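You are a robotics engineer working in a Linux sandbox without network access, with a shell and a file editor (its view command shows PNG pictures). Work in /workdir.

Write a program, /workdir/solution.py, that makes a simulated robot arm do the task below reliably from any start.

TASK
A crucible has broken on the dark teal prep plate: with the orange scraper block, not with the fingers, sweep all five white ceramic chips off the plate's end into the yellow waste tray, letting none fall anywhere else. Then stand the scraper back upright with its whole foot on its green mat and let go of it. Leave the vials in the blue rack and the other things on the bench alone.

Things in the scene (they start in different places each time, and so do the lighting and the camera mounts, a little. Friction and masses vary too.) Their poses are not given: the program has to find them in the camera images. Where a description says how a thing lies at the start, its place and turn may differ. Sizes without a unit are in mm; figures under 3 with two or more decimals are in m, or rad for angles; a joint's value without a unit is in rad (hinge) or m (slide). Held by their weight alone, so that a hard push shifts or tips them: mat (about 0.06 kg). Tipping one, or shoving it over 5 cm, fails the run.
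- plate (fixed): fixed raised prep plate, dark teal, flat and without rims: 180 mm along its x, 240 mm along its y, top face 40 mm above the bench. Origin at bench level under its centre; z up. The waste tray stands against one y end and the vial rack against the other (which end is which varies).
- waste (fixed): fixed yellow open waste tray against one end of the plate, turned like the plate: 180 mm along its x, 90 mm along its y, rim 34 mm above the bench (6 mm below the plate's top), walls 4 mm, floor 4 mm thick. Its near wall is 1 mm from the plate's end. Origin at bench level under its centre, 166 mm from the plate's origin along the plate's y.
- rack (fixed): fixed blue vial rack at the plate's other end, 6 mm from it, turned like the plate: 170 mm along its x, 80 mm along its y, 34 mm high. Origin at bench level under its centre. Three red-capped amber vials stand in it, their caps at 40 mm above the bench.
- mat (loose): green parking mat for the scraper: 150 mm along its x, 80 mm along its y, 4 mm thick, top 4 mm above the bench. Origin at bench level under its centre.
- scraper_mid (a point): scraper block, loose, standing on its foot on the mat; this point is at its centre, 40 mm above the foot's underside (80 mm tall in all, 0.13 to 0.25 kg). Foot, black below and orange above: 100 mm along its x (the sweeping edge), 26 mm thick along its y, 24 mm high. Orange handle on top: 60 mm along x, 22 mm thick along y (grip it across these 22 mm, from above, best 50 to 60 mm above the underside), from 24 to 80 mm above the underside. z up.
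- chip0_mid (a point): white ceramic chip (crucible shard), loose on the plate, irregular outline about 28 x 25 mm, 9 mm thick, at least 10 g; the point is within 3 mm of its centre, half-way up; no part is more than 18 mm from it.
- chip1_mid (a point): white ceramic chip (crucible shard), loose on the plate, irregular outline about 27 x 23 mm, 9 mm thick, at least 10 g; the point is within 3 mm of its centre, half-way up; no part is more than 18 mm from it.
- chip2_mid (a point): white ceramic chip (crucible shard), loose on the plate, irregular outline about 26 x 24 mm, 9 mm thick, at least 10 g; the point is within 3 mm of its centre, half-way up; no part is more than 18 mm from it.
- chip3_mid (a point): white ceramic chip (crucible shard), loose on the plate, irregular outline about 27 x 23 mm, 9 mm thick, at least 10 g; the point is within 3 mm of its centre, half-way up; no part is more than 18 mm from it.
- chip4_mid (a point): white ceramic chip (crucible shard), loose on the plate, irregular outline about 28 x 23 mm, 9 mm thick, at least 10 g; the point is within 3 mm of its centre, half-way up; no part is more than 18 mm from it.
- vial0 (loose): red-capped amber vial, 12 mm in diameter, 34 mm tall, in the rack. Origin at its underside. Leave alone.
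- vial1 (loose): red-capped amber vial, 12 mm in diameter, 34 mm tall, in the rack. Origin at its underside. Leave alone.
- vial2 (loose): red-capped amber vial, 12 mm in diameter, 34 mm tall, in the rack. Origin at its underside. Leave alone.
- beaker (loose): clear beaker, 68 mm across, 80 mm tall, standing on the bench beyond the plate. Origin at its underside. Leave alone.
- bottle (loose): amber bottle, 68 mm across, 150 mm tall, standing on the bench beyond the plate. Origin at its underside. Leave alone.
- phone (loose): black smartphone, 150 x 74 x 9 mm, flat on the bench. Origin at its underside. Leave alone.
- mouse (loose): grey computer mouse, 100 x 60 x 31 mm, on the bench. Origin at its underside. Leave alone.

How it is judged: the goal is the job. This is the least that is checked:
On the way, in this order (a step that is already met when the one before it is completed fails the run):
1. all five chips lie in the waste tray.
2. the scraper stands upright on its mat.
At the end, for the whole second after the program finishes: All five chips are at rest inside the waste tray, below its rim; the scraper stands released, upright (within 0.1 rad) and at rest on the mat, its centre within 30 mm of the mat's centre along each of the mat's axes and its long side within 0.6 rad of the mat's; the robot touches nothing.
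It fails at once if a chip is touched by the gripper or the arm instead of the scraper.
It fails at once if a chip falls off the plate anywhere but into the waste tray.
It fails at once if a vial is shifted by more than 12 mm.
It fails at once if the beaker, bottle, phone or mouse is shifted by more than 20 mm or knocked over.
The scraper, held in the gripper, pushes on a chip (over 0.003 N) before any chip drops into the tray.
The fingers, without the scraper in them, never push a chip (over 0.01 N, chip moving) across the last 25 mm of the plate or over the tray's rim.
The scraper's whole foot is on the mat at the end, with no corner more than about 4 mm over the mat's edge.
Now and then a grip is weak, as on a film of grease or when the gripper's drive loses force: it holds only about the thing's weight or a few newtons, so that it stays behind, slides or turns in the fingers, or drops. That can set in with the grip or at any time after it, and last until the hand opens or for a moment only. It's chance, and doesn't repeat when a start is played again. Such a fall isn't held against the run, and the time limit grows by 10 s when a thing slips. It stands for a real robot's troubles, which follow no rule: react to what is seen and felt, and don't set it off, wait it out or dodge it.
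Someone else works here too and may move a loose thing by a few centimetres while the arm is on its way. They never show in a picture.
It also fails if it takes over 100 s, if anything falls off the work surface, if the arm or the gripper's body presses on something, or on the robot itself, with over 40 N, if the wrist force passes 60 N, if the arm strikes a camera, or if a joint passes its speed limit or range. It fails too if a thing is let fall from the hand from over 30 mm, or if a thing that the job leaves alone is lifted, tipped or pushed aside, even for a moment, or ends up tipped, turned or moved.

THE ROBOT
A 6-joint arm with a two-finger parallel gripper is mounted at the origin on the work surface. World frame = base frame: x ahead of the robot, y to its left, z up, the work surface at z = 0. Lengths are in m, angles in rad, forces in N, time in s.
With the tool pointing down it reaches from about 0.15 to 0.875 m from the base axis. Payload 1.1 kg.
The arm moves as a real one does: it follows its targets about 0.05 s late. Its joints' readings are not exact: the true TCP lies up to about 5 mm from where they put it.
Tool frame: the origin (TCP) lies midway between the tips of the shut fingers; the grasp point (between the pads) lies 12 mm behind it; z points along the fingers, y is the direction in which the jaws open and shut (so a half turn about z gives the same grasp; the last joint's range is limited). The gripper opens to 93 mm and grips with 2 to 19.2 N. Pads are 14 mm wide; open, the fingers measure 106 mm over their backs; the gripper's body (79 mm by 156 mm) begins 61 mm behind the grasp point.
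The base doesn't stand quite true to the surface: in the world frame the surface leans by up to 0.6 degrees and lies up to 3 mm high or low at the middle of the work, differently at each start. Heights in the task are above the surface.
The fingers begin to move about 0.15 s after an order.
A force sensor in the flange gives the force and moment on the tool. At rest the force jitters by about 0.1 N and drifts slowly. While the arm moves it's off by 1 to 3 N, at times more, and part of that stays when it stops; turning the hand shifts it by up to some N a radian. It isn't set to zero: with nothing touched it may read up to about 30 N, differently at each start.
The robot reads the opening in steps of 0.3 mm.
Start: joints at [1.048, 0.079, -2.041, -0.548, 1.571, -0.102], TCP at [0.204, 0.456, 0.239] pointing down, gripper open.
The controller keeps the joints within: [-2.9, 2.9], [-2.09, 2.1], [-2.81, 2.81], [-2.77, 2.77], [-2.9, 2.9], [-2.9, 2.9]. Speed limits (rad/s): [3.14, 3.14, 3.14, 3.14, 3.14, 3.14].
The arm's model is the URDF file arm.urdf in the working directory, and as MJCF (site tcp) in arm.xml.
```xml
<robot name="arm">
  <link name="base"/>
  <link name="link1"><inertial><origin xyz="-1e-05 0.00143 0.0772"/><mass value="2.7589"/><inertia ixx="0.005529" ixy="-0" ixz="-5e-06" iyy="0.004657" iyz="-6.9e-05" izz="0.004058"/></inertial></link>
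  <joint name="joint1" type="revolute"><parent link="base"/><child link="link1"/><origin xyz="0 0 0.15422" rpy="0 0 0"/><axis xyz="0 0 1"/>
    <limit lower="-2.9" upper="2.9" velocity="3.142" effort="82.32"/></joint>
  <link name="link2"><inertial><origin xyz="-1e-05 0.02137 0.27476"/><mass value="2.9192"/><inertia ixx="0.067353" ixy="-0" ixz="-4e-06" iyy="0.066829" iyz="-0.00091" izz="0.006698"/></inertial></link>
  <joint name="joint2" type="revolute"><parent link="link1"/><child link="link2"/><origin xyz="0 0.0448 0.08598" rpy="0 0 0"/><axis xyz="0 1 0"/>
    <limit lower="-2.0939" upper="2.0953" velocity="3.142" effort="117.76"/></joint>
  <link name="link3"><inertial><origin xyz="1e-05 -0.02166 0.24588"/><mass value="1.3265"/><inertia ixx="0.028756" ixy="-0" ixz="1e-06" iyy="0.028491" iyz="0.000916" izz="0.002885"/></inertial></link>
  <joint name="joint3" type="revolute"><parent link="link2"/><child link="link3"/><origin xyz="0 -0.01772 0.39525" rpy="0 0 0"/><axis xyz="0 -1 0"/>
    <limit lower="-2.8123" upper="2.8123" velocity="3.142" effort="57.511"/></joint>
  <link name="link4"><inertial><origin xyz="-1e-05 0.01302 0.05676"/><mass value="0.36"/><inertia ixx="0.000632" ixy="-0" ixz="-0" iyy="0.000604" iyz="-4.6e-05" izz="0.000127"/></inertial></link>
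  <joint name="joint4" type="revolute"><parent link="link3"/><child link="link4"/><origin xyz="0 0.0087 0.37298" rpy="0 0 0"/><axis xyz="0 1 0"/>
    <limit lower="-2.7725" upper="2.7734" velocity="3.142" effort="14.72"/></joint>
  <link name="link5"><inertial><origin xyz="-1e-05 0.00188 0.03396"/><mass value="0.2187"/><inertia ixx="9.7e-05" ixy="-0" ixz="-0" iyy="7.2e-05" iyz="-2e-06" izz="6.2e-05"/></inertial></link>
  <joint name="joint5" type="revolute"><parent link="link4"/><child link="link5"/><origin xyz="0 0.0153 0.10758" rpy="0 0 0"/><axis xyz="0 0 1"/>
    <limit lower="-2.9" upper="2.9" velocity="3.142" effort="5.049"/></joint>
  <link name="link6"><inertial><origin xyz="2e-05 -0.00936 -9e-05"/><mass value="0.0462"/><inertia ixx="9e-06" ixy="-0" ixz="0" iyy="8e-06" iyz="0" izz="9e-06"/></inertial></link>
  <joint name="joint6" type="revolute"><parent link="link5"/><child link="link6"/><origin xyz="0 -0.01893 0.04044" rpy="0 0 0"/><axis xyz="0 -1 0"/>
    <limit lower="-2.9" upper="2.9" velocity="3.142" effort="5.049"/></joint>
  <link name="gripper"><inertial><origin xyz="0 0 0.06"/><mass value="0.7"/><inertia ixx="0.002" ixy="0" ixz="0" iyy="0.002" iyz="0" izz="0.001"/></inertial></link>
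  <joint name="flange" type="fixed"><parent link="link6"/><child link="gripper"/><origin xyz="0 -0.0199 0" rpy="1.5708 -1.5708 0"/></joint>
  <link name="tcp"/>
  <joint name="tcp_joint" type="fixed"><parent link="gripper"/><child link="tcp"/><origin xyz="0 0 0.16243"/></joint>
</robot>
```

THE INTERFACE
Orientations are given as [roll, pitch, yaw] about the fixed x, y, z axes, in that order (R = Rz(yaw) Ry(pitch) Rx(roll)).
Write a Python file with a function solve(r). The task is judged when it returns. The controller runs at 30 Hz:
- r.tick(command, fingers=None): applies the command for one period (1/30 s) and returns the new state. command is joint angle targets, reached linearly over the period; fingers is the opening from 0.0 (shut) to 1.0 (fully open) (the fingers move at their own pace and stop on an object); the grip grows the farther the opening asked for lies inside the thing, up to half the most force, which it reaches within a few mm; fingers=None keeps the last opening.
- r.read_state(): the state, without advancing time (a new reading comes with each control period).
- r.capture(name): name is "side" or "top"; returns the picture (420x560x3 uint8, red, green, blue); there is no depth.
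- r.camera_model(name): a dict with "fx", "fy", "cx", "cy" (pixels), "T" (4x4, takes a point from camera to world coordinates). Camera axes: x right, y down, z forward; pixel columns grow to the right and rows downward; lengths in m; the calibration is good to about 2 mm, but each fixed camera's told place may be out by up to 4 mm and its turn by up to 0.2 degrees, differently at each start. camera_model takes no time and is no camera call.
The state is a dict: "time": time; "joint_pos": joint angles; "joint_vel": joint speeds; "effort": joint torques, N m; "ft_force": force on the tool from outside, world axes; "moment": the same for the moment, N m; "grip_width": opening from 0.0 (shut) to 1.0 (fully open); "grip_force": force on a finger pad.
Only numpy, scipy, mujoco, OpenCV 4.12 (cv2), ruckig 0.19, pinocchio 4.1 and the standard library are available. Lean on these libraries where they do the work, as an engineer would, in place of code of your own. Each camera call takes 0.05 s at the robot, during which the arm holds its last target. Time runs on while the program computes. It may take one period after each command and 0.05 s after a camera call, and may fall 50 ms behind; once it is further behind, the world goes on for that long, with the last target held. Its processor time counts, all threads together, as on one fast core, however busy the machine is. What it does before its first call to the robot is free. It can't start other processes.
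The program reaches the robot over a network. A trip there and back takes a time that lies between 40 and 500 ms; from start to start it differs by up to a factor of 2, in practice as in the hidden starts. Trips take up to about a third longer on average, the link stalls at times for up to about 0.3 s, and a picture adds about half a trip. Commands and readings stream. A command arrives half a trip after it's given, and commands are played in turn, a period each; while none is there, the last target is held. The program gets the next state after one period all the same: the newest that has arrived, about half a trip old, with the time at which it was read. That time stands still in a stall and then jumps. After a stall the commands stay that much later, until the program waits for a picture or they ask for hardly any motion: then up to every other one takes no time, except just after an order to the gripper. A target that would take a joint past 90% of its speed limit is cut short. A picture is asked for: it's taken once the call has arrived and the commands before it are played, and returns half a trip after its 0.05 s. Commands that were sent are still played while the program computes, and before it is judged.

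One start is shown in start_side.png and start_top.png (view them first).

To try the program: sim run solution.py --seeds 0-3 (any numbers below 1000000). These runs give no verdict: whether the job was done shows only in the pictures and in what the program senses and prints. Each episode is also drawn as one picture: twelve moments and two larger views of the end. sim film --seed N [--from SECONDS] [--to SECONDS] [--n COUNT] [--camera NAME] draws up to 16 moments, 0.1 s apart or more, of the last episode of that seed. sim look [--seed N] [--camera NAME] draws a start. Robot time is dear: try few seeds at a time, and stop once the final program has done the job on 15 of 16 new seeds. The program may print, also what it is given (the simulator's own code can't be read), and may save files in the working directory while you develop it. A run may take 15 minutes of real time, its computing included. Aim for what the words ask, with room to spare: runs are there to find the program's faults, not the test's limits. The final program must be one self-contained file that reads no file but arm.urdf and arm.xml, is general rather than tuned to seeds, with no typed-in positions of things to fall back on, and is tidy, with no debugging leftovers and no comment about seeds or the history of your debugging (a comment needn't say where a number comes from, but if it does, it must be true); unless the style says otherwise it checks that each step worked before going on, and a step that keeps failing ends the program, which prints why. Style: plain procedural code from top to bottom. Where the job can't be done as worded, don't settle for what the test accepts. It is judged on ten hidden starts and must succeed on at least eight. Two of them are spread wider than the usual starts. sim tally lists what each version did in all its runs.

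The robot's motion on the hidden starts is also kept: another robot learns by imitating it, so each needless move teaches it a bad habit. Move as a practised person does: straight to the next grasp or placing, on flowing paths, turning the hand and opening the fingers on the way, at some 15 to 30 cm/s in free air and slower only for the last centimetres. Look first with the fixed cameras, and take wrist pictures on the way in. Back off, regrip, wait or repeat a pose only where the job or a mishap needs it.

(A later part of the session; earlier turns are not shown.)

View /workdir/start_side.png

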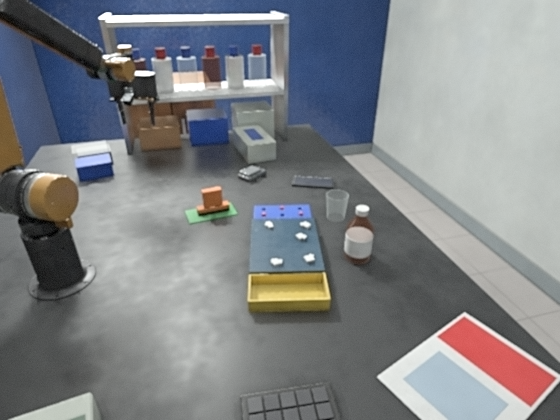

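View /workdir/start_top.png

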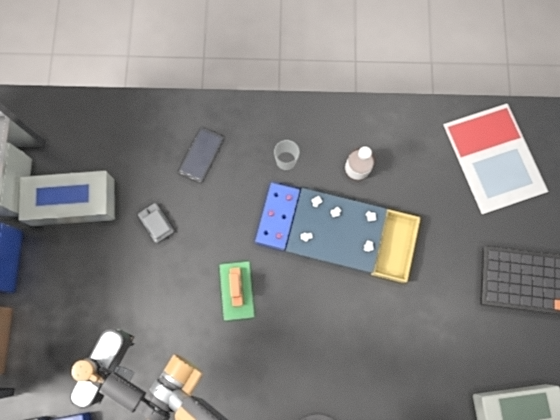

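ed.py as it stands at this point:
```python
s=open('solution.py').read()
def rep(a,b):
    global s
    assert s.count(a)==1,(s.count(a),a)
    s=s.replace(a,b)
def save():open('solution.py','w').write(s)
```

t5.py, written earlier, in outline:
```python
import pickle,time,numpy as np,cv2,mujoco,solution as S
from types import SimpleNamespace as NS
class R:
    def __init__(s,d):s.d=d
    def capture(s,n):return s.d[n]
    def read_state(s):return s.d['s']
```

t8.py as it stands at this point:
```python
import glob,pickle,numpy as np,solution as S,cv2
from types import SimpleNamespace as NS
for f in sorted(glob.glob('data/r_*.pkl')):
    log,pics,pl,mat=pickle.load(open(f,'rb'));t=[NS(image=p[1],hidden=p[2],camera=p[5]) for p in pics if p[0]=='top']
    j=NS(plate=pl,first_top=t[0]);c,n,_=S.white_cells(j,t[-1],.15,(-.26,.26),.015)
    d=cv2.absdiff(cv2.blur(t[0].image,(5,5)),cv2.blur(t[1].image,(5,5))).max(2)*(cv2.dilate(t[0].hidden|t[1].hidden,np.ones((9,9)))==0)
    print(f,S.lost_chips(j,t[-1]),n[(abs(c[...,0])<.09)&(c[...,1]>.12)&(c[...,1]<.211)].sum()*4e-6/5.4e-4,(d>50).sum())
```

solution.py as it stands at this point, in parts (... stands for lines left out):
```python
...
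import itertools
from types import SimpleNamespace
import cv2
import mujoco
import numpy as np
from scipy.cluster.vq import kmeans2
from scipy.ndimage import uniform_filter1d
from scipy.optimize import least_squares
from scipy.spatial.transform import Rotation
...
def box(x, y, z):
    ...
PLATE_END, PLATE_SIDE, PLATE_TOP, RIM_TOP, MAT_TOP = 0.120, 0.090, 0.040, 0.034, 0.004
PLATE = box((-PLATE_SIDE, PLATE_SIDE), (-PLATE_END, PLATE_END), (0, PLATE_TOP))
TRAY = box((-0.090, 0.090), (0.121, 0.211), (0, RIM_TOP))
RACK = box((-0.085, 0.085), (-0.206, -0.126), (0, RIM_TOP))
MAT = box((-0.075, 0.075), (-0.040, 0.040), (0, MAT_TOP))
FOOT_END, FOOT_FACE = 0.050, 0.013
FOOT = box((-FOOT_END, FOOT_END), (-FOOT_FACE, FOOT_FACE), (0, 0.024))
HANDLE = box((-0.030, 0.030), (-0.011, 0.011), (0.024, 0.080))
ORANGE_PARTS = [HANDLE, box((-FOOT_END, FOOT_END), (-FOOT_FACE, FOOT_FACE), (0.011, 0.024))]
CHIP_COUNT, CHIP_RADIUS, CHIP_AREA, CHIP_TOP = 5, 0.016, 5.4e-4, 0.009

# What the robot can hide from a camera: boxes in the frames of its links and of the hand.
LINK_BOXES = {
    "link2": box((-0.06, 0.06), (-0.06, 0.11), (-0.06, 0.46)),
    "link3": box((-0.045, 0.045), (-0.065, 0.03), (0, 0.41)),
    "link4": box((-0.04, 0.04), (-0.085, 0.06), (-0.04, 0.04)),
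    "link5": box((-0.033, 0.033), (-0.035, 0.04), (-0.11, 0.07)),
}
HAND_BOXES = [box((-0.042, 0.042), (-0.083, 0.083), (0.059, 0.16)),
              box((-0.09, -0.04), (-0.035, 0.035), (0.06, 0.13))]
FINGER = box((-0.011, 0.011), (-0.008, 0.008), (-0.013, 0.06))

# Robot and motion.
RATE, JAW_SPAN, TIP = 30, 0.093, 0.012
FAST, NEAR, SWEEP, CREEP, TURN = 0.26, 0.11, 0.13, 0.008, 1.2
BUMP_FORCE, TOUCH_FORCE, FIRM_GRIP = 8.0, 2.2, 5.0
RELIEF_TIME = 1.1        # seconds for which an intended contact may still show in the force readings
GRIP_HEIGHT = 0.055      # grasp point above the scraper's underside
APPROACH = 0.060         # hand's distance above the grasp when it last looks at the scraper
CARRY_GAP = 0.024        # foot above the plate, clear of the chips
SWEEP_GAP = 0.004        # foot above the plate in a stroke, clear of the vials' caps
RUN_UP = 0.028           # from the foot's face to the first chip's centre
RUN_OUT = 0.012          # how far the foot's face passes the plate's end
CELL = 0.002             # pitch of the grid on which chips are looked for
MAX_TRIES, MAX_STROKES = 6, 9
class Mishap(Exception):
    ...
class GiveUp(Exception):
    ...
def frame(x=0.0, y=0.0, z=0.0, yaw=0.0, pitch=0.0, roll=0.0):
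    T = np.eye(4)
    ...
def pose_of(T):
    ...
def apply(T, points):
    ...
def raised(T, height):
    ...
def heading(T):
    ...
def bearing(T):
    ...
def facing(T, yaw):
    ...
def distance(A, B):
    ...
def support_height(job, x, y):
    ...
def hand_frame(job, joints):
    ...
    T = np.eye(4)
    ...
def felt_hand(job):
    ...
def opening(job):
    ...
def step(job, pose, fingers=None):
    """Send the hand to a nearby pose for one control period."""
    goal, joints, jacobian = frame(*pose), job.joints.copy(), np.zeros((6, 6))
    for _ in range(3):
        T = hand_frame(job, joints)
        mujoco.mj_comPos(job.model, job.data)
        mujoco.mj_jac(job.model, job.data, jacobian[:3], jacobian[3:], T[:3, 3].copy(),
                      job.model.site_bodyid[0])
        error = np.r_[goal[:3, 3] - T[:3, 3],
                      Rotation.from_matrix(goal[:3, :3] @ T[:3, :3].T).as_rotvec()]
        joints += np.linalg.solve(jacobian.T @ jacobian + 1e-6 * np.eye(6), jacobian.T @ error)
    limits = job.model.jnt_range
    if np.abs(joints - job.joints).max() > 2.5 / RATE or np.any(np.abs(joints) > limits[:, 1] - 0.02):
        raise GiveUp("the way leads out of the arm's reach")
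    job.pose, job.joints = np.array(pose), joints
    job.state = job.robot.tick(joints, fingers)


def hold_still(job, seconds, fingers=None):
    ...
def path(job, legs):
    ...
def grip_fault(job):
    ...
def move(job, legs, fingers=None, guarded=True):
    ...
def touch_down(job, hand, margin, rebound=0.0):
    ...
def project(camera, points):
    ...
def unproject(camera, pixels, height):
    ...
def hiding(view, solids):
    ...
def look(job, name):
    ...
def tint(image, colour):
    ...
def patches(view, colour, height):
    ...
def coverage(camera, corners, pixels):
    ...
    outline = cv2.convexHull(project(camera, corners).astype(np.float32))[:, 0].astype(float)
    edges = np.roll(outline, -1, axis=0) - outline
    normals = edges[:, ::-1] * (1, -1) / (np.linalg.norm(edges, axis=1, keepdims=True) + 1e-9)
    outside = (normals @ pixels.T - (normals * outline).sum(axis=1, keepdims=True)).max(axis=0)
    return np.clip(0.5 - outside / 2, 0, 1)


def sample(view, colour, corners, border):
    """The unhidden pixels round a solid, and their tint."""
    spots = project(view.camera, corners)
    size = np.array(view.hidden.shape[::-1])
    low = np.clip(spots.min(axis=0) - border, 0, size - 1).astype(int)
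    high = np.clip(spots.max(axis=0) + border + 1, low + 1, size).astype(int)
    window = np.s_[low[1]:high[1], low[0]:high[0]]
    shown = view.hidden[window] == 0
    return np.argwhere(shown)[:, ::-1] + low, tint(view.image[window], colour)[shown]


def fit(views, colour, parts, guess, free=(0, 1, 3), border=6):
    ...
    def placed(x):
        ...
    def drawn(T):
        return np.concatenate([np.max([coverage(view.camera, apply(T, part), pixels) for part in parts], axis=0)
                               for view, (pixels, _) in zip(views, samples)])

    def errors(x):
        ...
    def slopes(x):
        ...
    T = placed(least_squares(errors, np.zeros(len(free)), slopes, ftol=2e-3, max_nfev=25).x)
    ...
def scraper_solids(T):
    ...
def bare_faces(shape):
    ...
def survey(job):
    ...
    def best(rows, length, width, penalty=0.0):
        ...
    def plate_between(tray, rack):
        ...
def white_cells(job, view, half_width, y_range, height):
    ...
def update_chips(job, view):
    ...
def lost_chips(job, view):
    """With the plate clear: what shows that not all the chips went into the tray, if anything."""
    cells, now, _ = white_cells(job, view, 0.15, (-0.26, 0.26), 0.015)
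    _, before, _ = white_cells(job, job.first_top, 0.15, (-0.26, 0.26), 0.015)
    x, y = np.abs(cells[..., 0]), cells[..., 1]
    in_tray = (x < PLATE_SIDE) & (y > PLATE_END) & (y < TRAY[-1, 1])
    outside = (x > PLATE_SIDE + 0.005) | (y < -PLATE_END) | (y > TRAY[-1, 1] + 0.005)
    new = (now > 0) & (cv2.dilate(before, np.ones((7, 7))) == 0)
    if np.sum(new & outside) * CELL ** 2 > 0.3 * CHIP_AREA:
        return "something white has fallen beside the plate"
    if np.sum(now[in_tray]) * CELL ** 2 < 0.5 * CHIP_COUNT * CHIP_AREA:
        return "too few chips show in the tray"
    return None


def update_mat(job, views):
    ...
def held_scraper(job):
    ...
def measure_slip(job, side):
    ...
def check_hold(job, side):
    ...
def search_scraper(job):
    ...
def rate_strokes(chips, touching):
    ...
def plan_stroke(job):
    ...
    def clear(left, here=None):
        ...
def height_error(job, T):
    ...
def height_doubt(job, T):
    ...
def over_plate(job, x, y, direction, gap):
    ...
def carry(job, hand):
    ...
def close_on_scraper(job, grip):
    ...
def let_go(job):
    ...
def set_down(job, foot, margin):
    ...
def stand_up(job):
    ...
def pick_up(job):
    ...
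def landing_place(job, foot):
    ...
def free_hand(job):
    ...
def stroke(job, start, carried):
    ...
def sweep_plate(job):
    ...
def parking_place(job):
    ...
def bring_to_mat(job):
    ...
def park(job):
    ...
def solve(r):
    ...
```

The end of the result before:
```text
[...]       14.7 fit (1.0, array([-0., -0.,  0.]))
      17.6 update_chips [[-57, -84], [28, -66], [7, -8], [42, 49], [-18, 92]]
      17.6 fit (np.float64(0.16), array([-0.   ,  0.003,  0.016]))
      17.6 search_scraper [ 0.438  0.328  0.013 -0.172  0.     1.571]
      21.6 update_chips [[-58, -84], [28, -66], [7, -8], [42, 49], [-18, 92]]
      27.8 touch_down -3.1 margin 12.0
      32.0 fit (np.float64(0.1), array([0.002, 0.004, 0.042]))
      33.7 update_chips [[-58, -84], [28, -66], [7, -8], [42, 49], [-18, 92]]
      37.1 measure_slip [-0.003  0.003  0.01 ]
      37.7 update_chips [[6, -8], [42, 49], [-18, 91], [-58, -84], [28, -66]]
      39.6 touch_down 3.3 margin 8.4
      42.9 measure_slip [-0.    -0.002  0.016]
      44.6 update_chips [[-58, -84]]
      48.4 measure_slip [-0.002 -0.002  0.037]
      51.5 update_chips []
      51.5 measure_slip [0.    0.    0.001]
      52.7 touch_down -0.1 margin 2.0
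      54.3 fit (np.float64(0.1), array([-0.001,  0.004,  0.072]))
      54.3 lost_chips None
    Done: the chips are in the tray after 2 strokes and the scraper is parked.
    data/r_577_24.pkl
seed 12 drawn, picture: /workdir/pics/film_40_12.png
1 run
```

```bash
cd /workdir; python - <<'E'
import pickle,numpy as np,cv2
log,pics,pl,mat=pickle.load(open('data/r_599_129.pkl','rb'))
o=[]
for n,im,h,s,p,c in pics:
    if 5<s['time']<45:
        import solution as S
        u,v=S.project(c,[.45,.36,.04]).astype(int);a=cv2.resize(im[v-50:v+40,u-50:u+50,::-1],None,fx=4,fy=4,interpolation=cv2.INTER_CUBIC);cv2.putText(a,'%.1f'%s['time'],(5,25),0,.8,(0,255,255),2);o.append(a)
while len(o)%5:o.append(o[0]*0)
cv2.imwrite('m1.png',np.vstack([np.hstack(o[i:i+5]) for i in range(0,len(o),5)]))
q=np.array([l[3]['joint_vel'] for l in log]);k=np.abs(q).max(1).argmax();print(log[k][3]['time'],q[k],log[k][3]['joint_pos'])
E
```

View /workdir/m1.png

View /workdir/pics/film_40_12.png

```text
40.975 [ 0.10948292 -0.17972318 -0.91742674 -2.43656342 -0.23179883  1.98472302] [ 0.2308955   0.51972447 -1.87828304 -0.48397619  2.45740721 -2.00151725]
```

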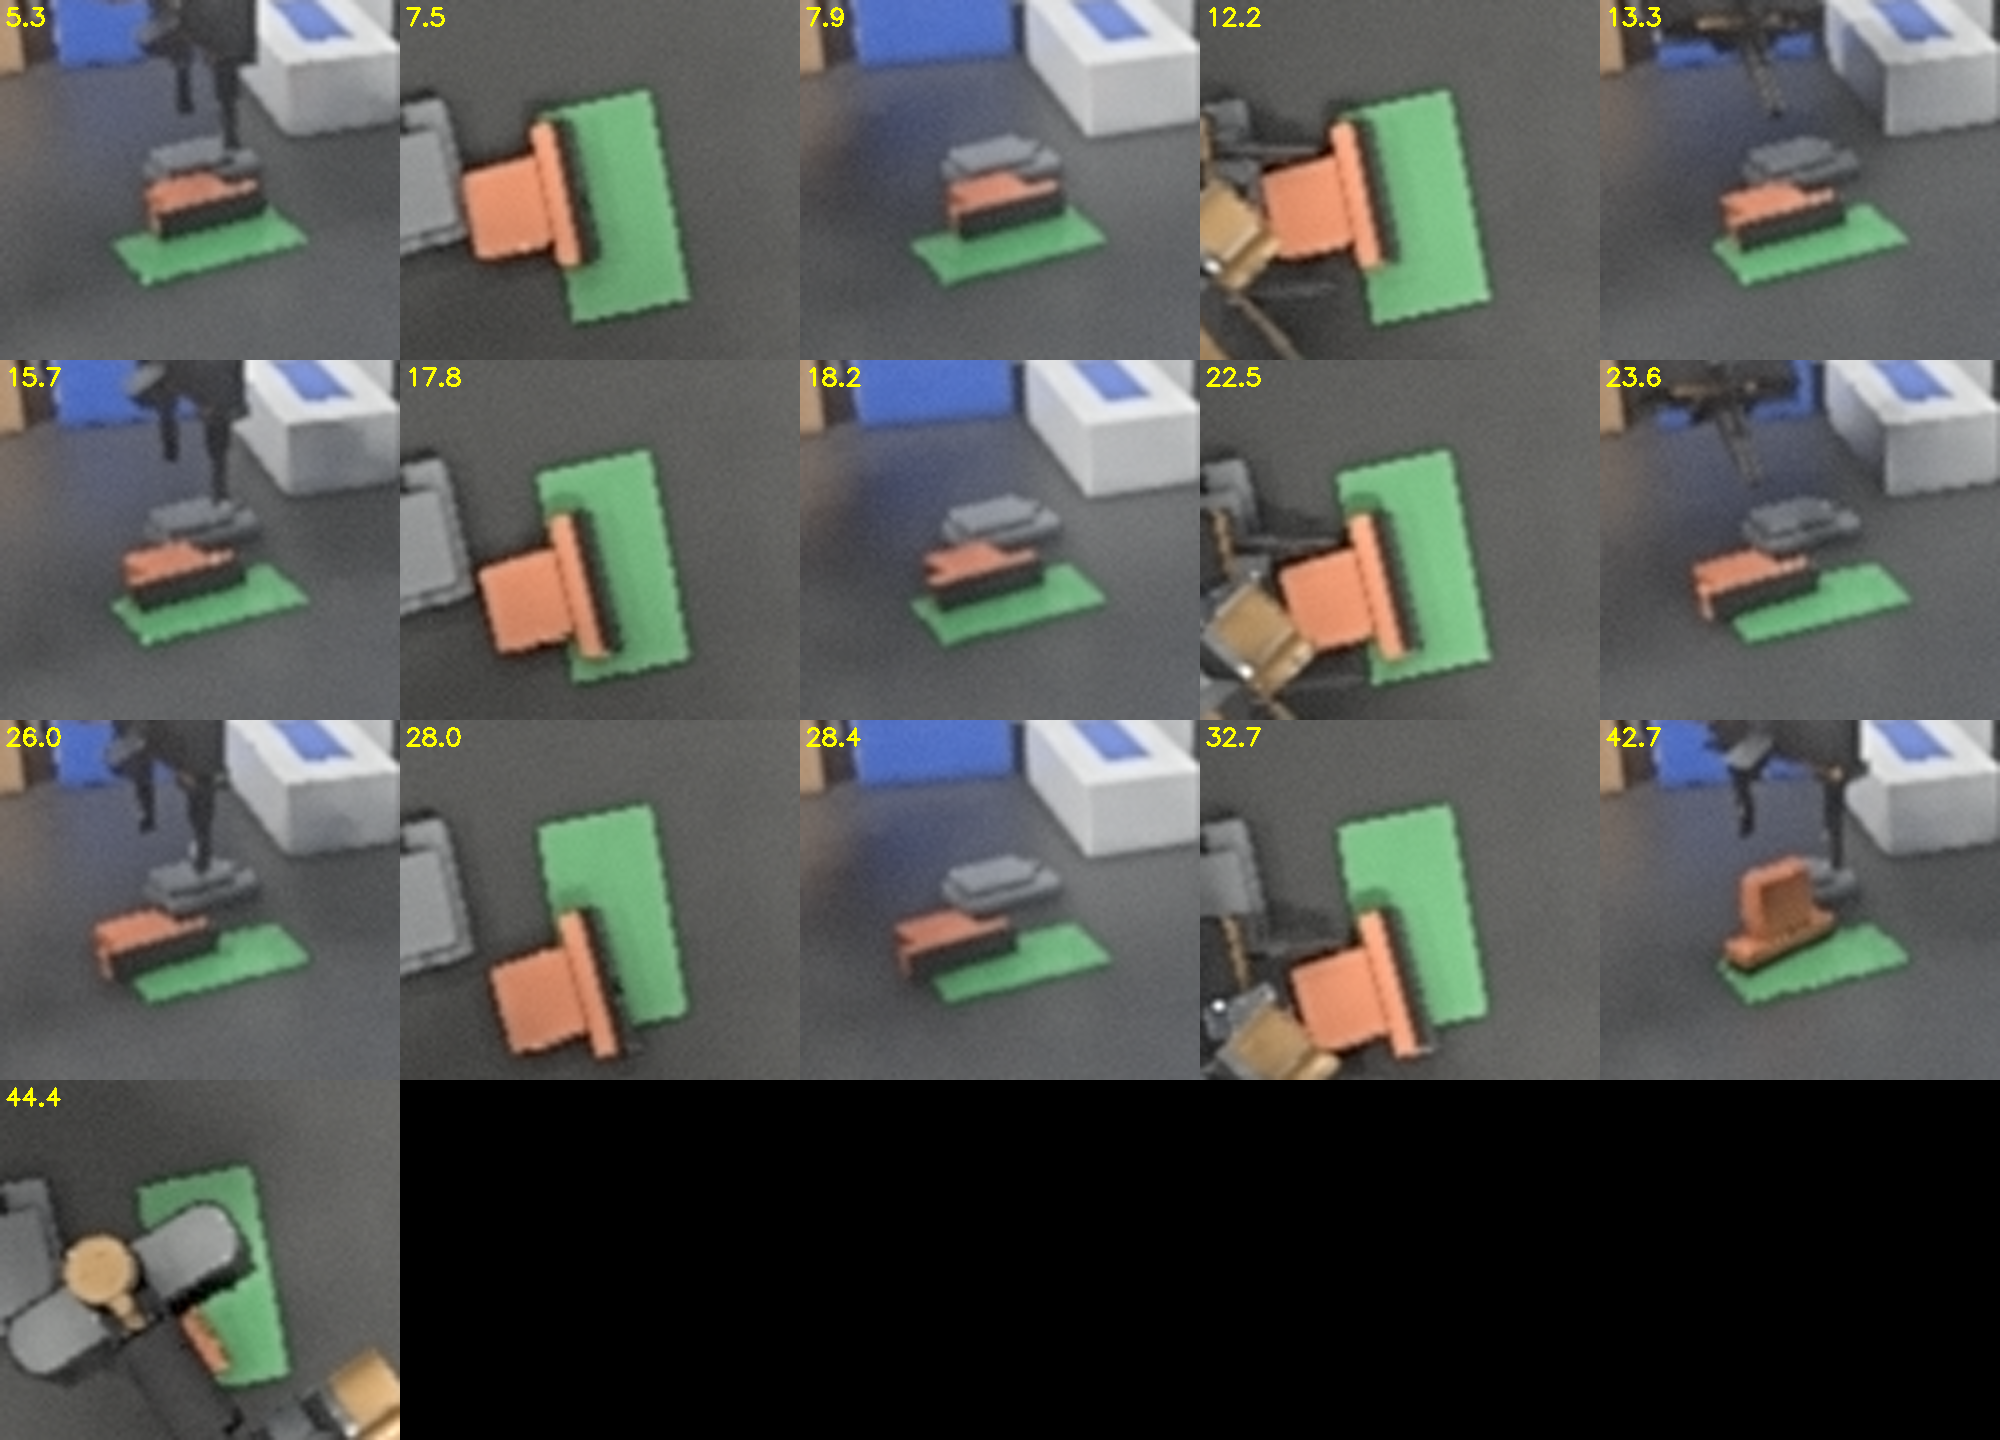

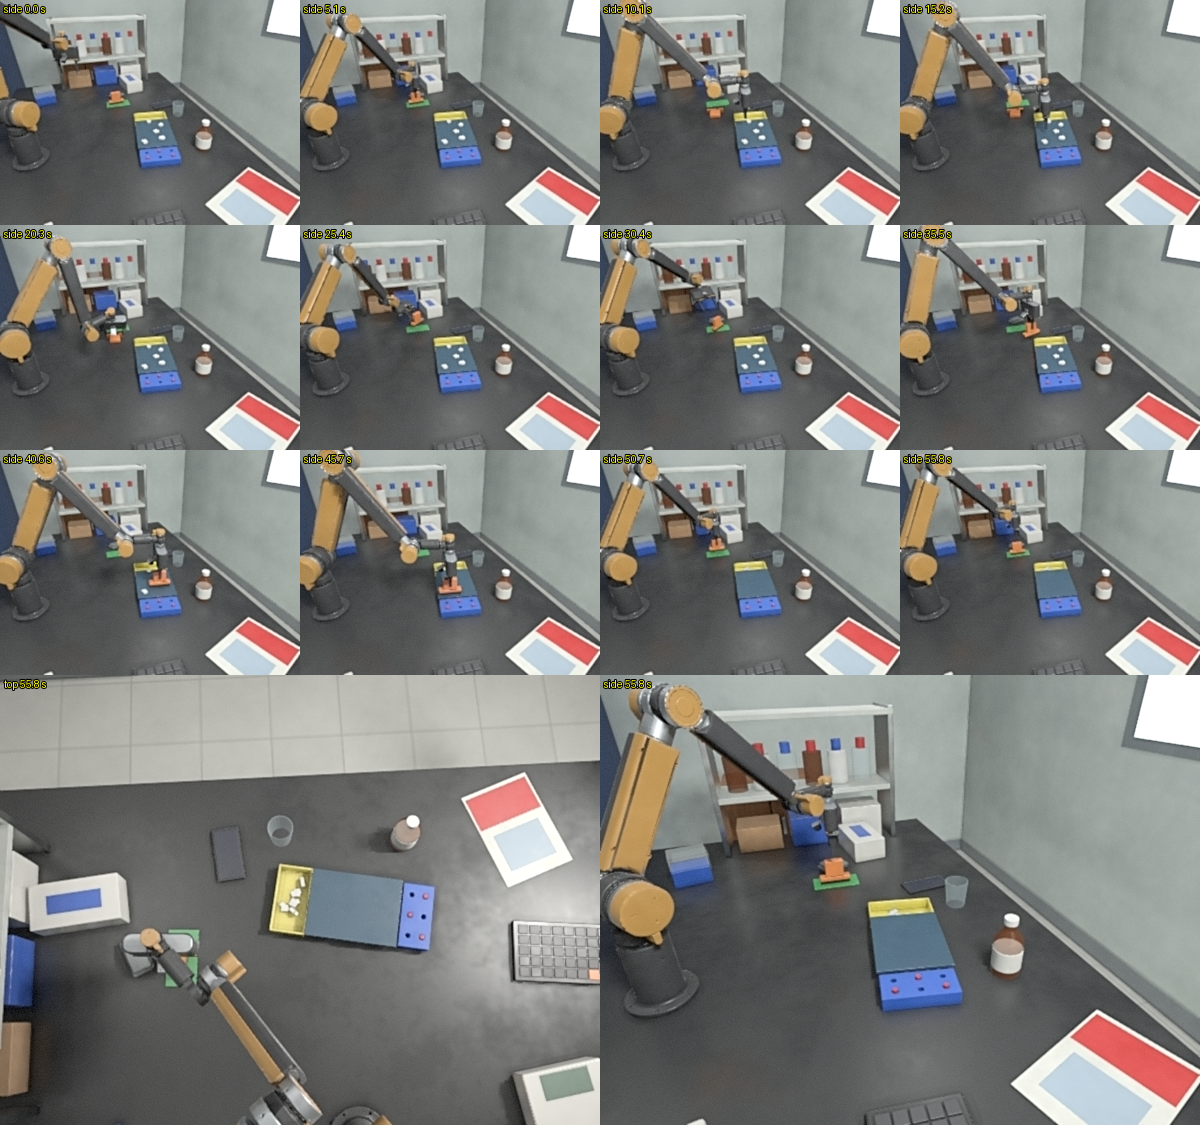

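```bash
cd /workdir; python - <<'E'
from ed import *
rep('''ORANGE_PARTS = [''','''SOLE = box((-FOOT_END, FOOT_END), (-FOOT_FACE, FOOT_FACE), (0, 0.011))
ORANGE_PARTS = [''')
rep('''def sample(view''','''def silhouette(camera, T, parts, pixels):
    """How far each pixel shows the parts. Seen from below, the scraper's black sole covers its orange."""
    shown = np.max([coverage(camera, apply(T, part), pixels) for part in parts], axis=0)
    if parts is ORANGE_PARTS and (camera["T"][:3, 3] - T[:3, 3]) @ T[:3, 2] < 0:
        shown *= 1 - coverage(camera, apply(T, SOLE), pixels)
    return shown


def sample(view''')
rep('''[np.max([coverage(view.camera, apply(T, part), pixels) for part in parts], axis=0)
''','''[silhouette(view.camera, T, parts, pixels)
''')
rep('''    limits = job.model.jnt_range
    if np.abs(joints - job.joints).max() > 2.5 / RATE or np.any(np.abs(joints) > limits[:, 1] - 0.02):
        raise GiveUp("the way leads out of the arm's reach")
    job.pose, job.joints = np.array(pose), joints
    job.state = job.robot.tick(joints, fingers)
''','''    periods = 1 + int(np.abs(joints - job.joints).max() * RATE / JOINT_SPEED)
    if periods > 6 or np.any(np.abs(joints) > job.model.jnt_range[:, 1] - 0.02):
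        raise GiveUp("the way leads out of the arm's reach")
    for target in np.linspace(job.joints, joints, periods + 1)[1:]:
        job.state = job.robot.tick(target, fingers)
    job.pose, job.joints = np.array(pose), joints
''')
rep("Send the hand to a nearby pose for one control period.","Send the hand to a nearby pose, in one control period unless a joint needs longer.")
rep("RATE, JAW_SPAN, TIP = 30, 0.093, 0.012","RATE, JAW_SPAN, TIP, JOINT_SPEED = 30, 0.093, 0.012, 1.8")
rep("< 0.5 * CHIP_COUNT * CHIP_AREA:","< 0.25 * CHIP_COUNT * CHIP_AREA:")
save()
E
cat > t9.py <<'E'
import glob,pickle,numpy as np,solution as S,cv2,time
from types import SimpleNamespace as NS
o=[]
for f in sorted(glob.glob('data/r_*.pkl')):
    log,pics,pl,mat=pickle.load(open(f,'rb'));t=[NS(image=p[1],hidden=p[2],camera=p[5]) for p in pics if p[0]=='top']
    o.append(cv2.absdiff(t[0].image,t[-1].image)[90:350,80:480,::-1])
while len(o)%4:o.append(o[0]*0)
cv2.imwrite('m1.png',np.vstack([np.hstack(o[i:i+4]) for i in range(0,len(o),4)]))
for f in ('599_129','518_67','577_24'):
  log,pics,pl,mat=pickle.load(open(f'data/r_{f}.pkl','rb'))
  V=[NS(image=p[1],hidden=p[2],camera=p[5]) for p in pics]
  for i in range(2,len(pics)-1):
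    if pics[i][0]=='top' and abs(pics[i][4][2]-.2)<1e-3:
        S.move=lambda *a,**k:None;S.look=lambda j,n:V[i+(n=='side')]
        j=NS(pose=pics[i][4],plate=pl,mat=mat,scraper=mat,chips=np.zeros((0,2)),work_yaw=0);t=time.time();S.search_scraper(j);print(f,S.pose_of(j.scraper).round(3),time.time()-t)
E
OMP_NUM_THREADS=1 python t9.py
```

View /workdir/m1.png

```text
599_129 [ 0.464  0.378  0.013 -2.837  0.     1.571] 0.3412773609161377
599_129 [ 0.444  0.363  0.013 -2.803  0.     1.571] 0.35962486267089844
599_129 [ 0.418  0.352  0.013 -2.794  0.     1.571] 0.317669153213501
518_67 [0.582 0.287 0.013 0.272 0.    1.571] 0.34660768508911133
577_24 [ 0.438  0.328  0.013 -0.172  0.     1.571] 0.4271066188812256
```

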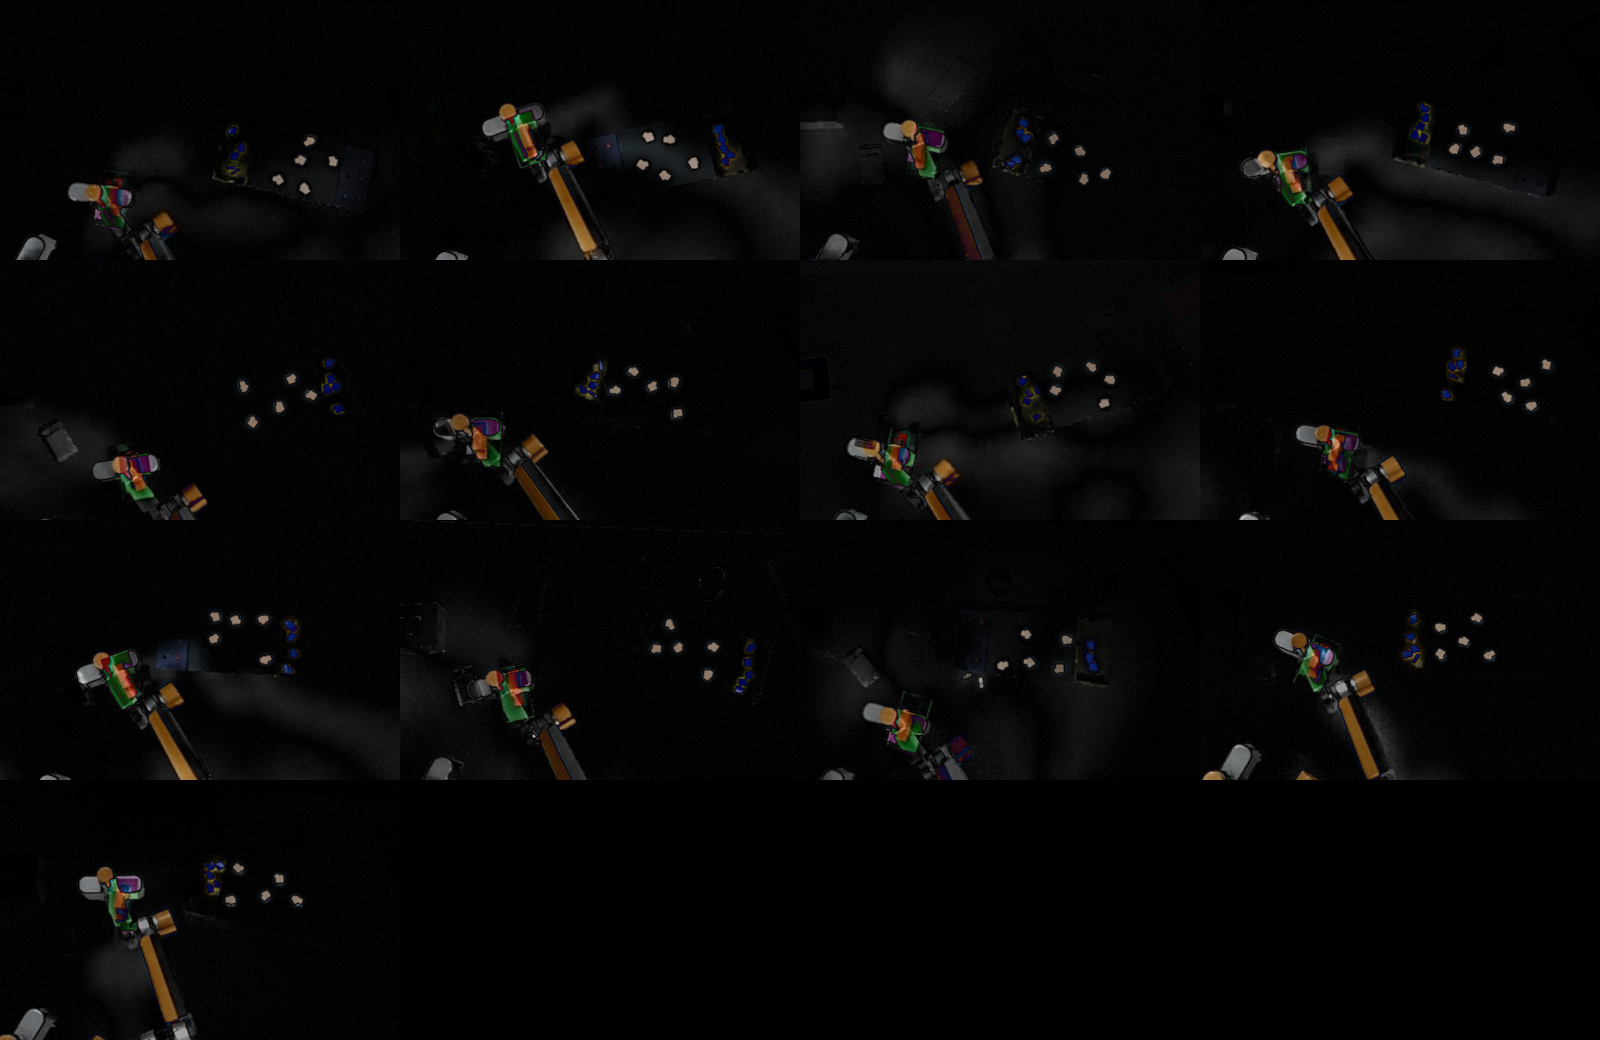

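```bash
cd /workdir; mkdir -p looks; for s in $(seq 100 179); do p=$(sim look --seed $s --camera top | sed 's/picture: //'); mv $p looks/$s.png; done
cat > t10.py <<'E'
from t5 import *
import glob
d0=pickle.load(open('data/s0.pkl','rb'));o=[];of=S.fit
def f(*a,**k):
    T,m=of(*a,**k);L.append(m);return T,m
S.fit=f
for fn in sorted(glob.glob('looks/*.png')):
    L=[];d=dict(d0,top=cv2.imread(fn)[...,::-1].copy());j=mk(d)
    try:
        S.survey(j);n=len(j.chips);ch=j.chips.copy();k=0;j.pose[:3]=j.scraper[:3,3];w=0
        while len(j.chips):
            st,c=S.plan_stroke(j);cost,ss,cc=S.rate_strokes(j.chips,k==0);w=max(w,cost[(ss==st).all(1)].min());j.plate_touch=1;j.chips=j.chips[~c];k+=1
        if n!=5 or max(L[:4])>.3 or k>3 or w>2.3:print(fn,n,k,round(w,2),np.array(L[:4]),(ch*1000).astype(int).tolist())
    except S.GiveUp as e:print(fn,e)
    o.append(cv2.resize(d['top'][110:340,130:500,::-1],None,fx=.65,fy=.65,interpolation=cv2.INTER_AREA))
cv2.imwrite('m1.png',np.vstack([np.hstack(o[i:i+8]) for i in range(0,80,8)]))
E
OMP_NUM_THREADS=1 python t10.py
```

View /workdir/m1.png

```text
looks/102.png the tray and the rack cannot be made out
looks/123.png 5 2 4.75 [0.07  0.087 0.17  0.117] [[-62, -88], [54, -87], [-5, -82], [-13, -28], [-48, 44]]
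looks/132.png 5 3 1.26 [0.052 0.1   0.188 0.312] [[-40, -95], [43, -82], [-48, 17], [62, 23], [6, 65]]
looks/143.png 5 4 1.45 [0.142 0.537 0.118 0.233] [[16, -91], [-64, -46], [-70, 13], [24, 56], [-53, 91]]
looks/149.png the tray and the rack cannot be made out
looks/151.png 5 2 1.14 [0.091 0.078 0.263 0.348] [[-37, -62], [36, -65], [-5, -5], [63, 24], [-51, 43]]
looks/167.png 5 3 2.1 [0.054 0.52  0.138 0.178] [[63, -87], [58, -17], [-37, 4], [45, 29], [15, 86]]
```

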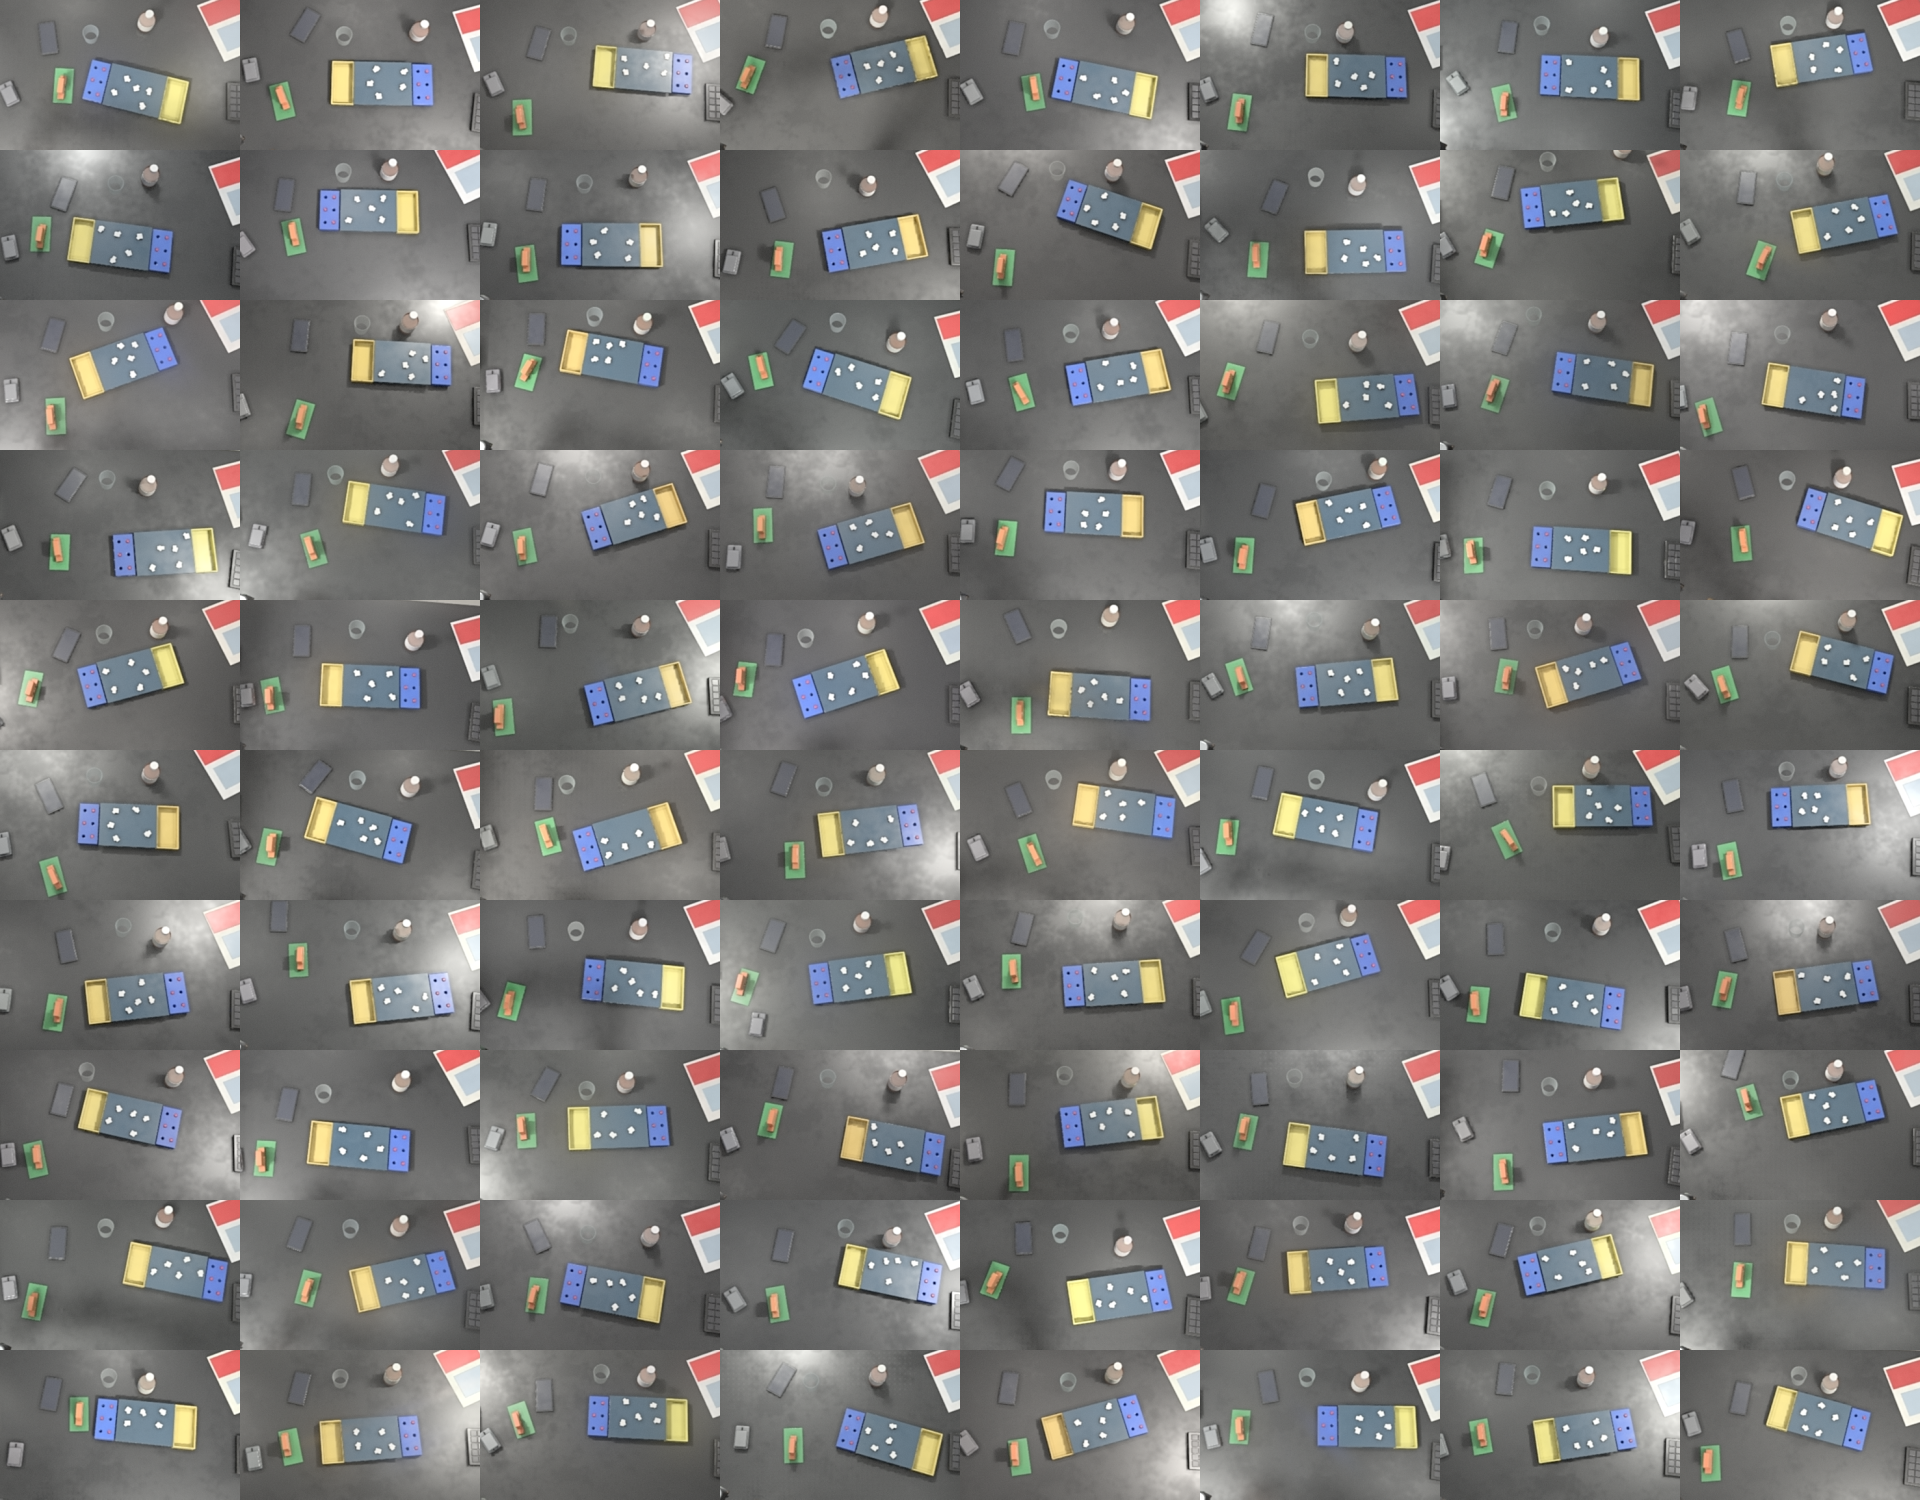

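```bash
cd /workdir; python - <<'E'
import cv2,numpy as np
o=[]
for s in (102,149,143,167,151,100):
    im=cv2.imread(f'looks/{s}.png')[130:330,140:500];B,G,R=np.moveaxis(im.astype(float),-1,0);V=im.max(2)+20.
    g=lambda m:np.clip(m,0,255).astype(np.uint8)[...,None].repeat(3,2)
    o.append(np.hstack([im,g((B-G)*4),g((B-G-.6*np.abs(G-R))*4),g((G-B-.6*abs(R-G))*4),g((G-np.maximum(R,B))*4)]))
cv2.imwrite('m1.png',np.vstack(o))
im=cv2.imread('looks/149.png');print(im[262,380:470:6,::-1].tolist());im=cv2.imread('looks/102.png');print(im[222,380:470:6,::-1].tolist())
E
```

View /workdir/m1.png

```text
[[148, 161, 170], [157, 169, 177], [156, 168, 175], [152, 164, 172], [158, 169, 176], [146, 152, 154], [221, 224, 224], [172, 181, 188], [187, 199, 237], [183, 196, 240], [189, 201, 244], [194, 206, 247], [196, 207, 247], [151, 153, 159], [173, 173, 169]]
[[147, 156, 162], [160, 168, 173], [174, 181, 185], [181, 187, 191], [183, 188, 190], [251, 250, 246], [218, 218, 215], [223, 226, 228], [181, 190, 230], [210, 189, 215], [193, 200, 241], [73, 82, 124], [201, 209, 247], [183, 183, 185], [195, 193, 190]]
```

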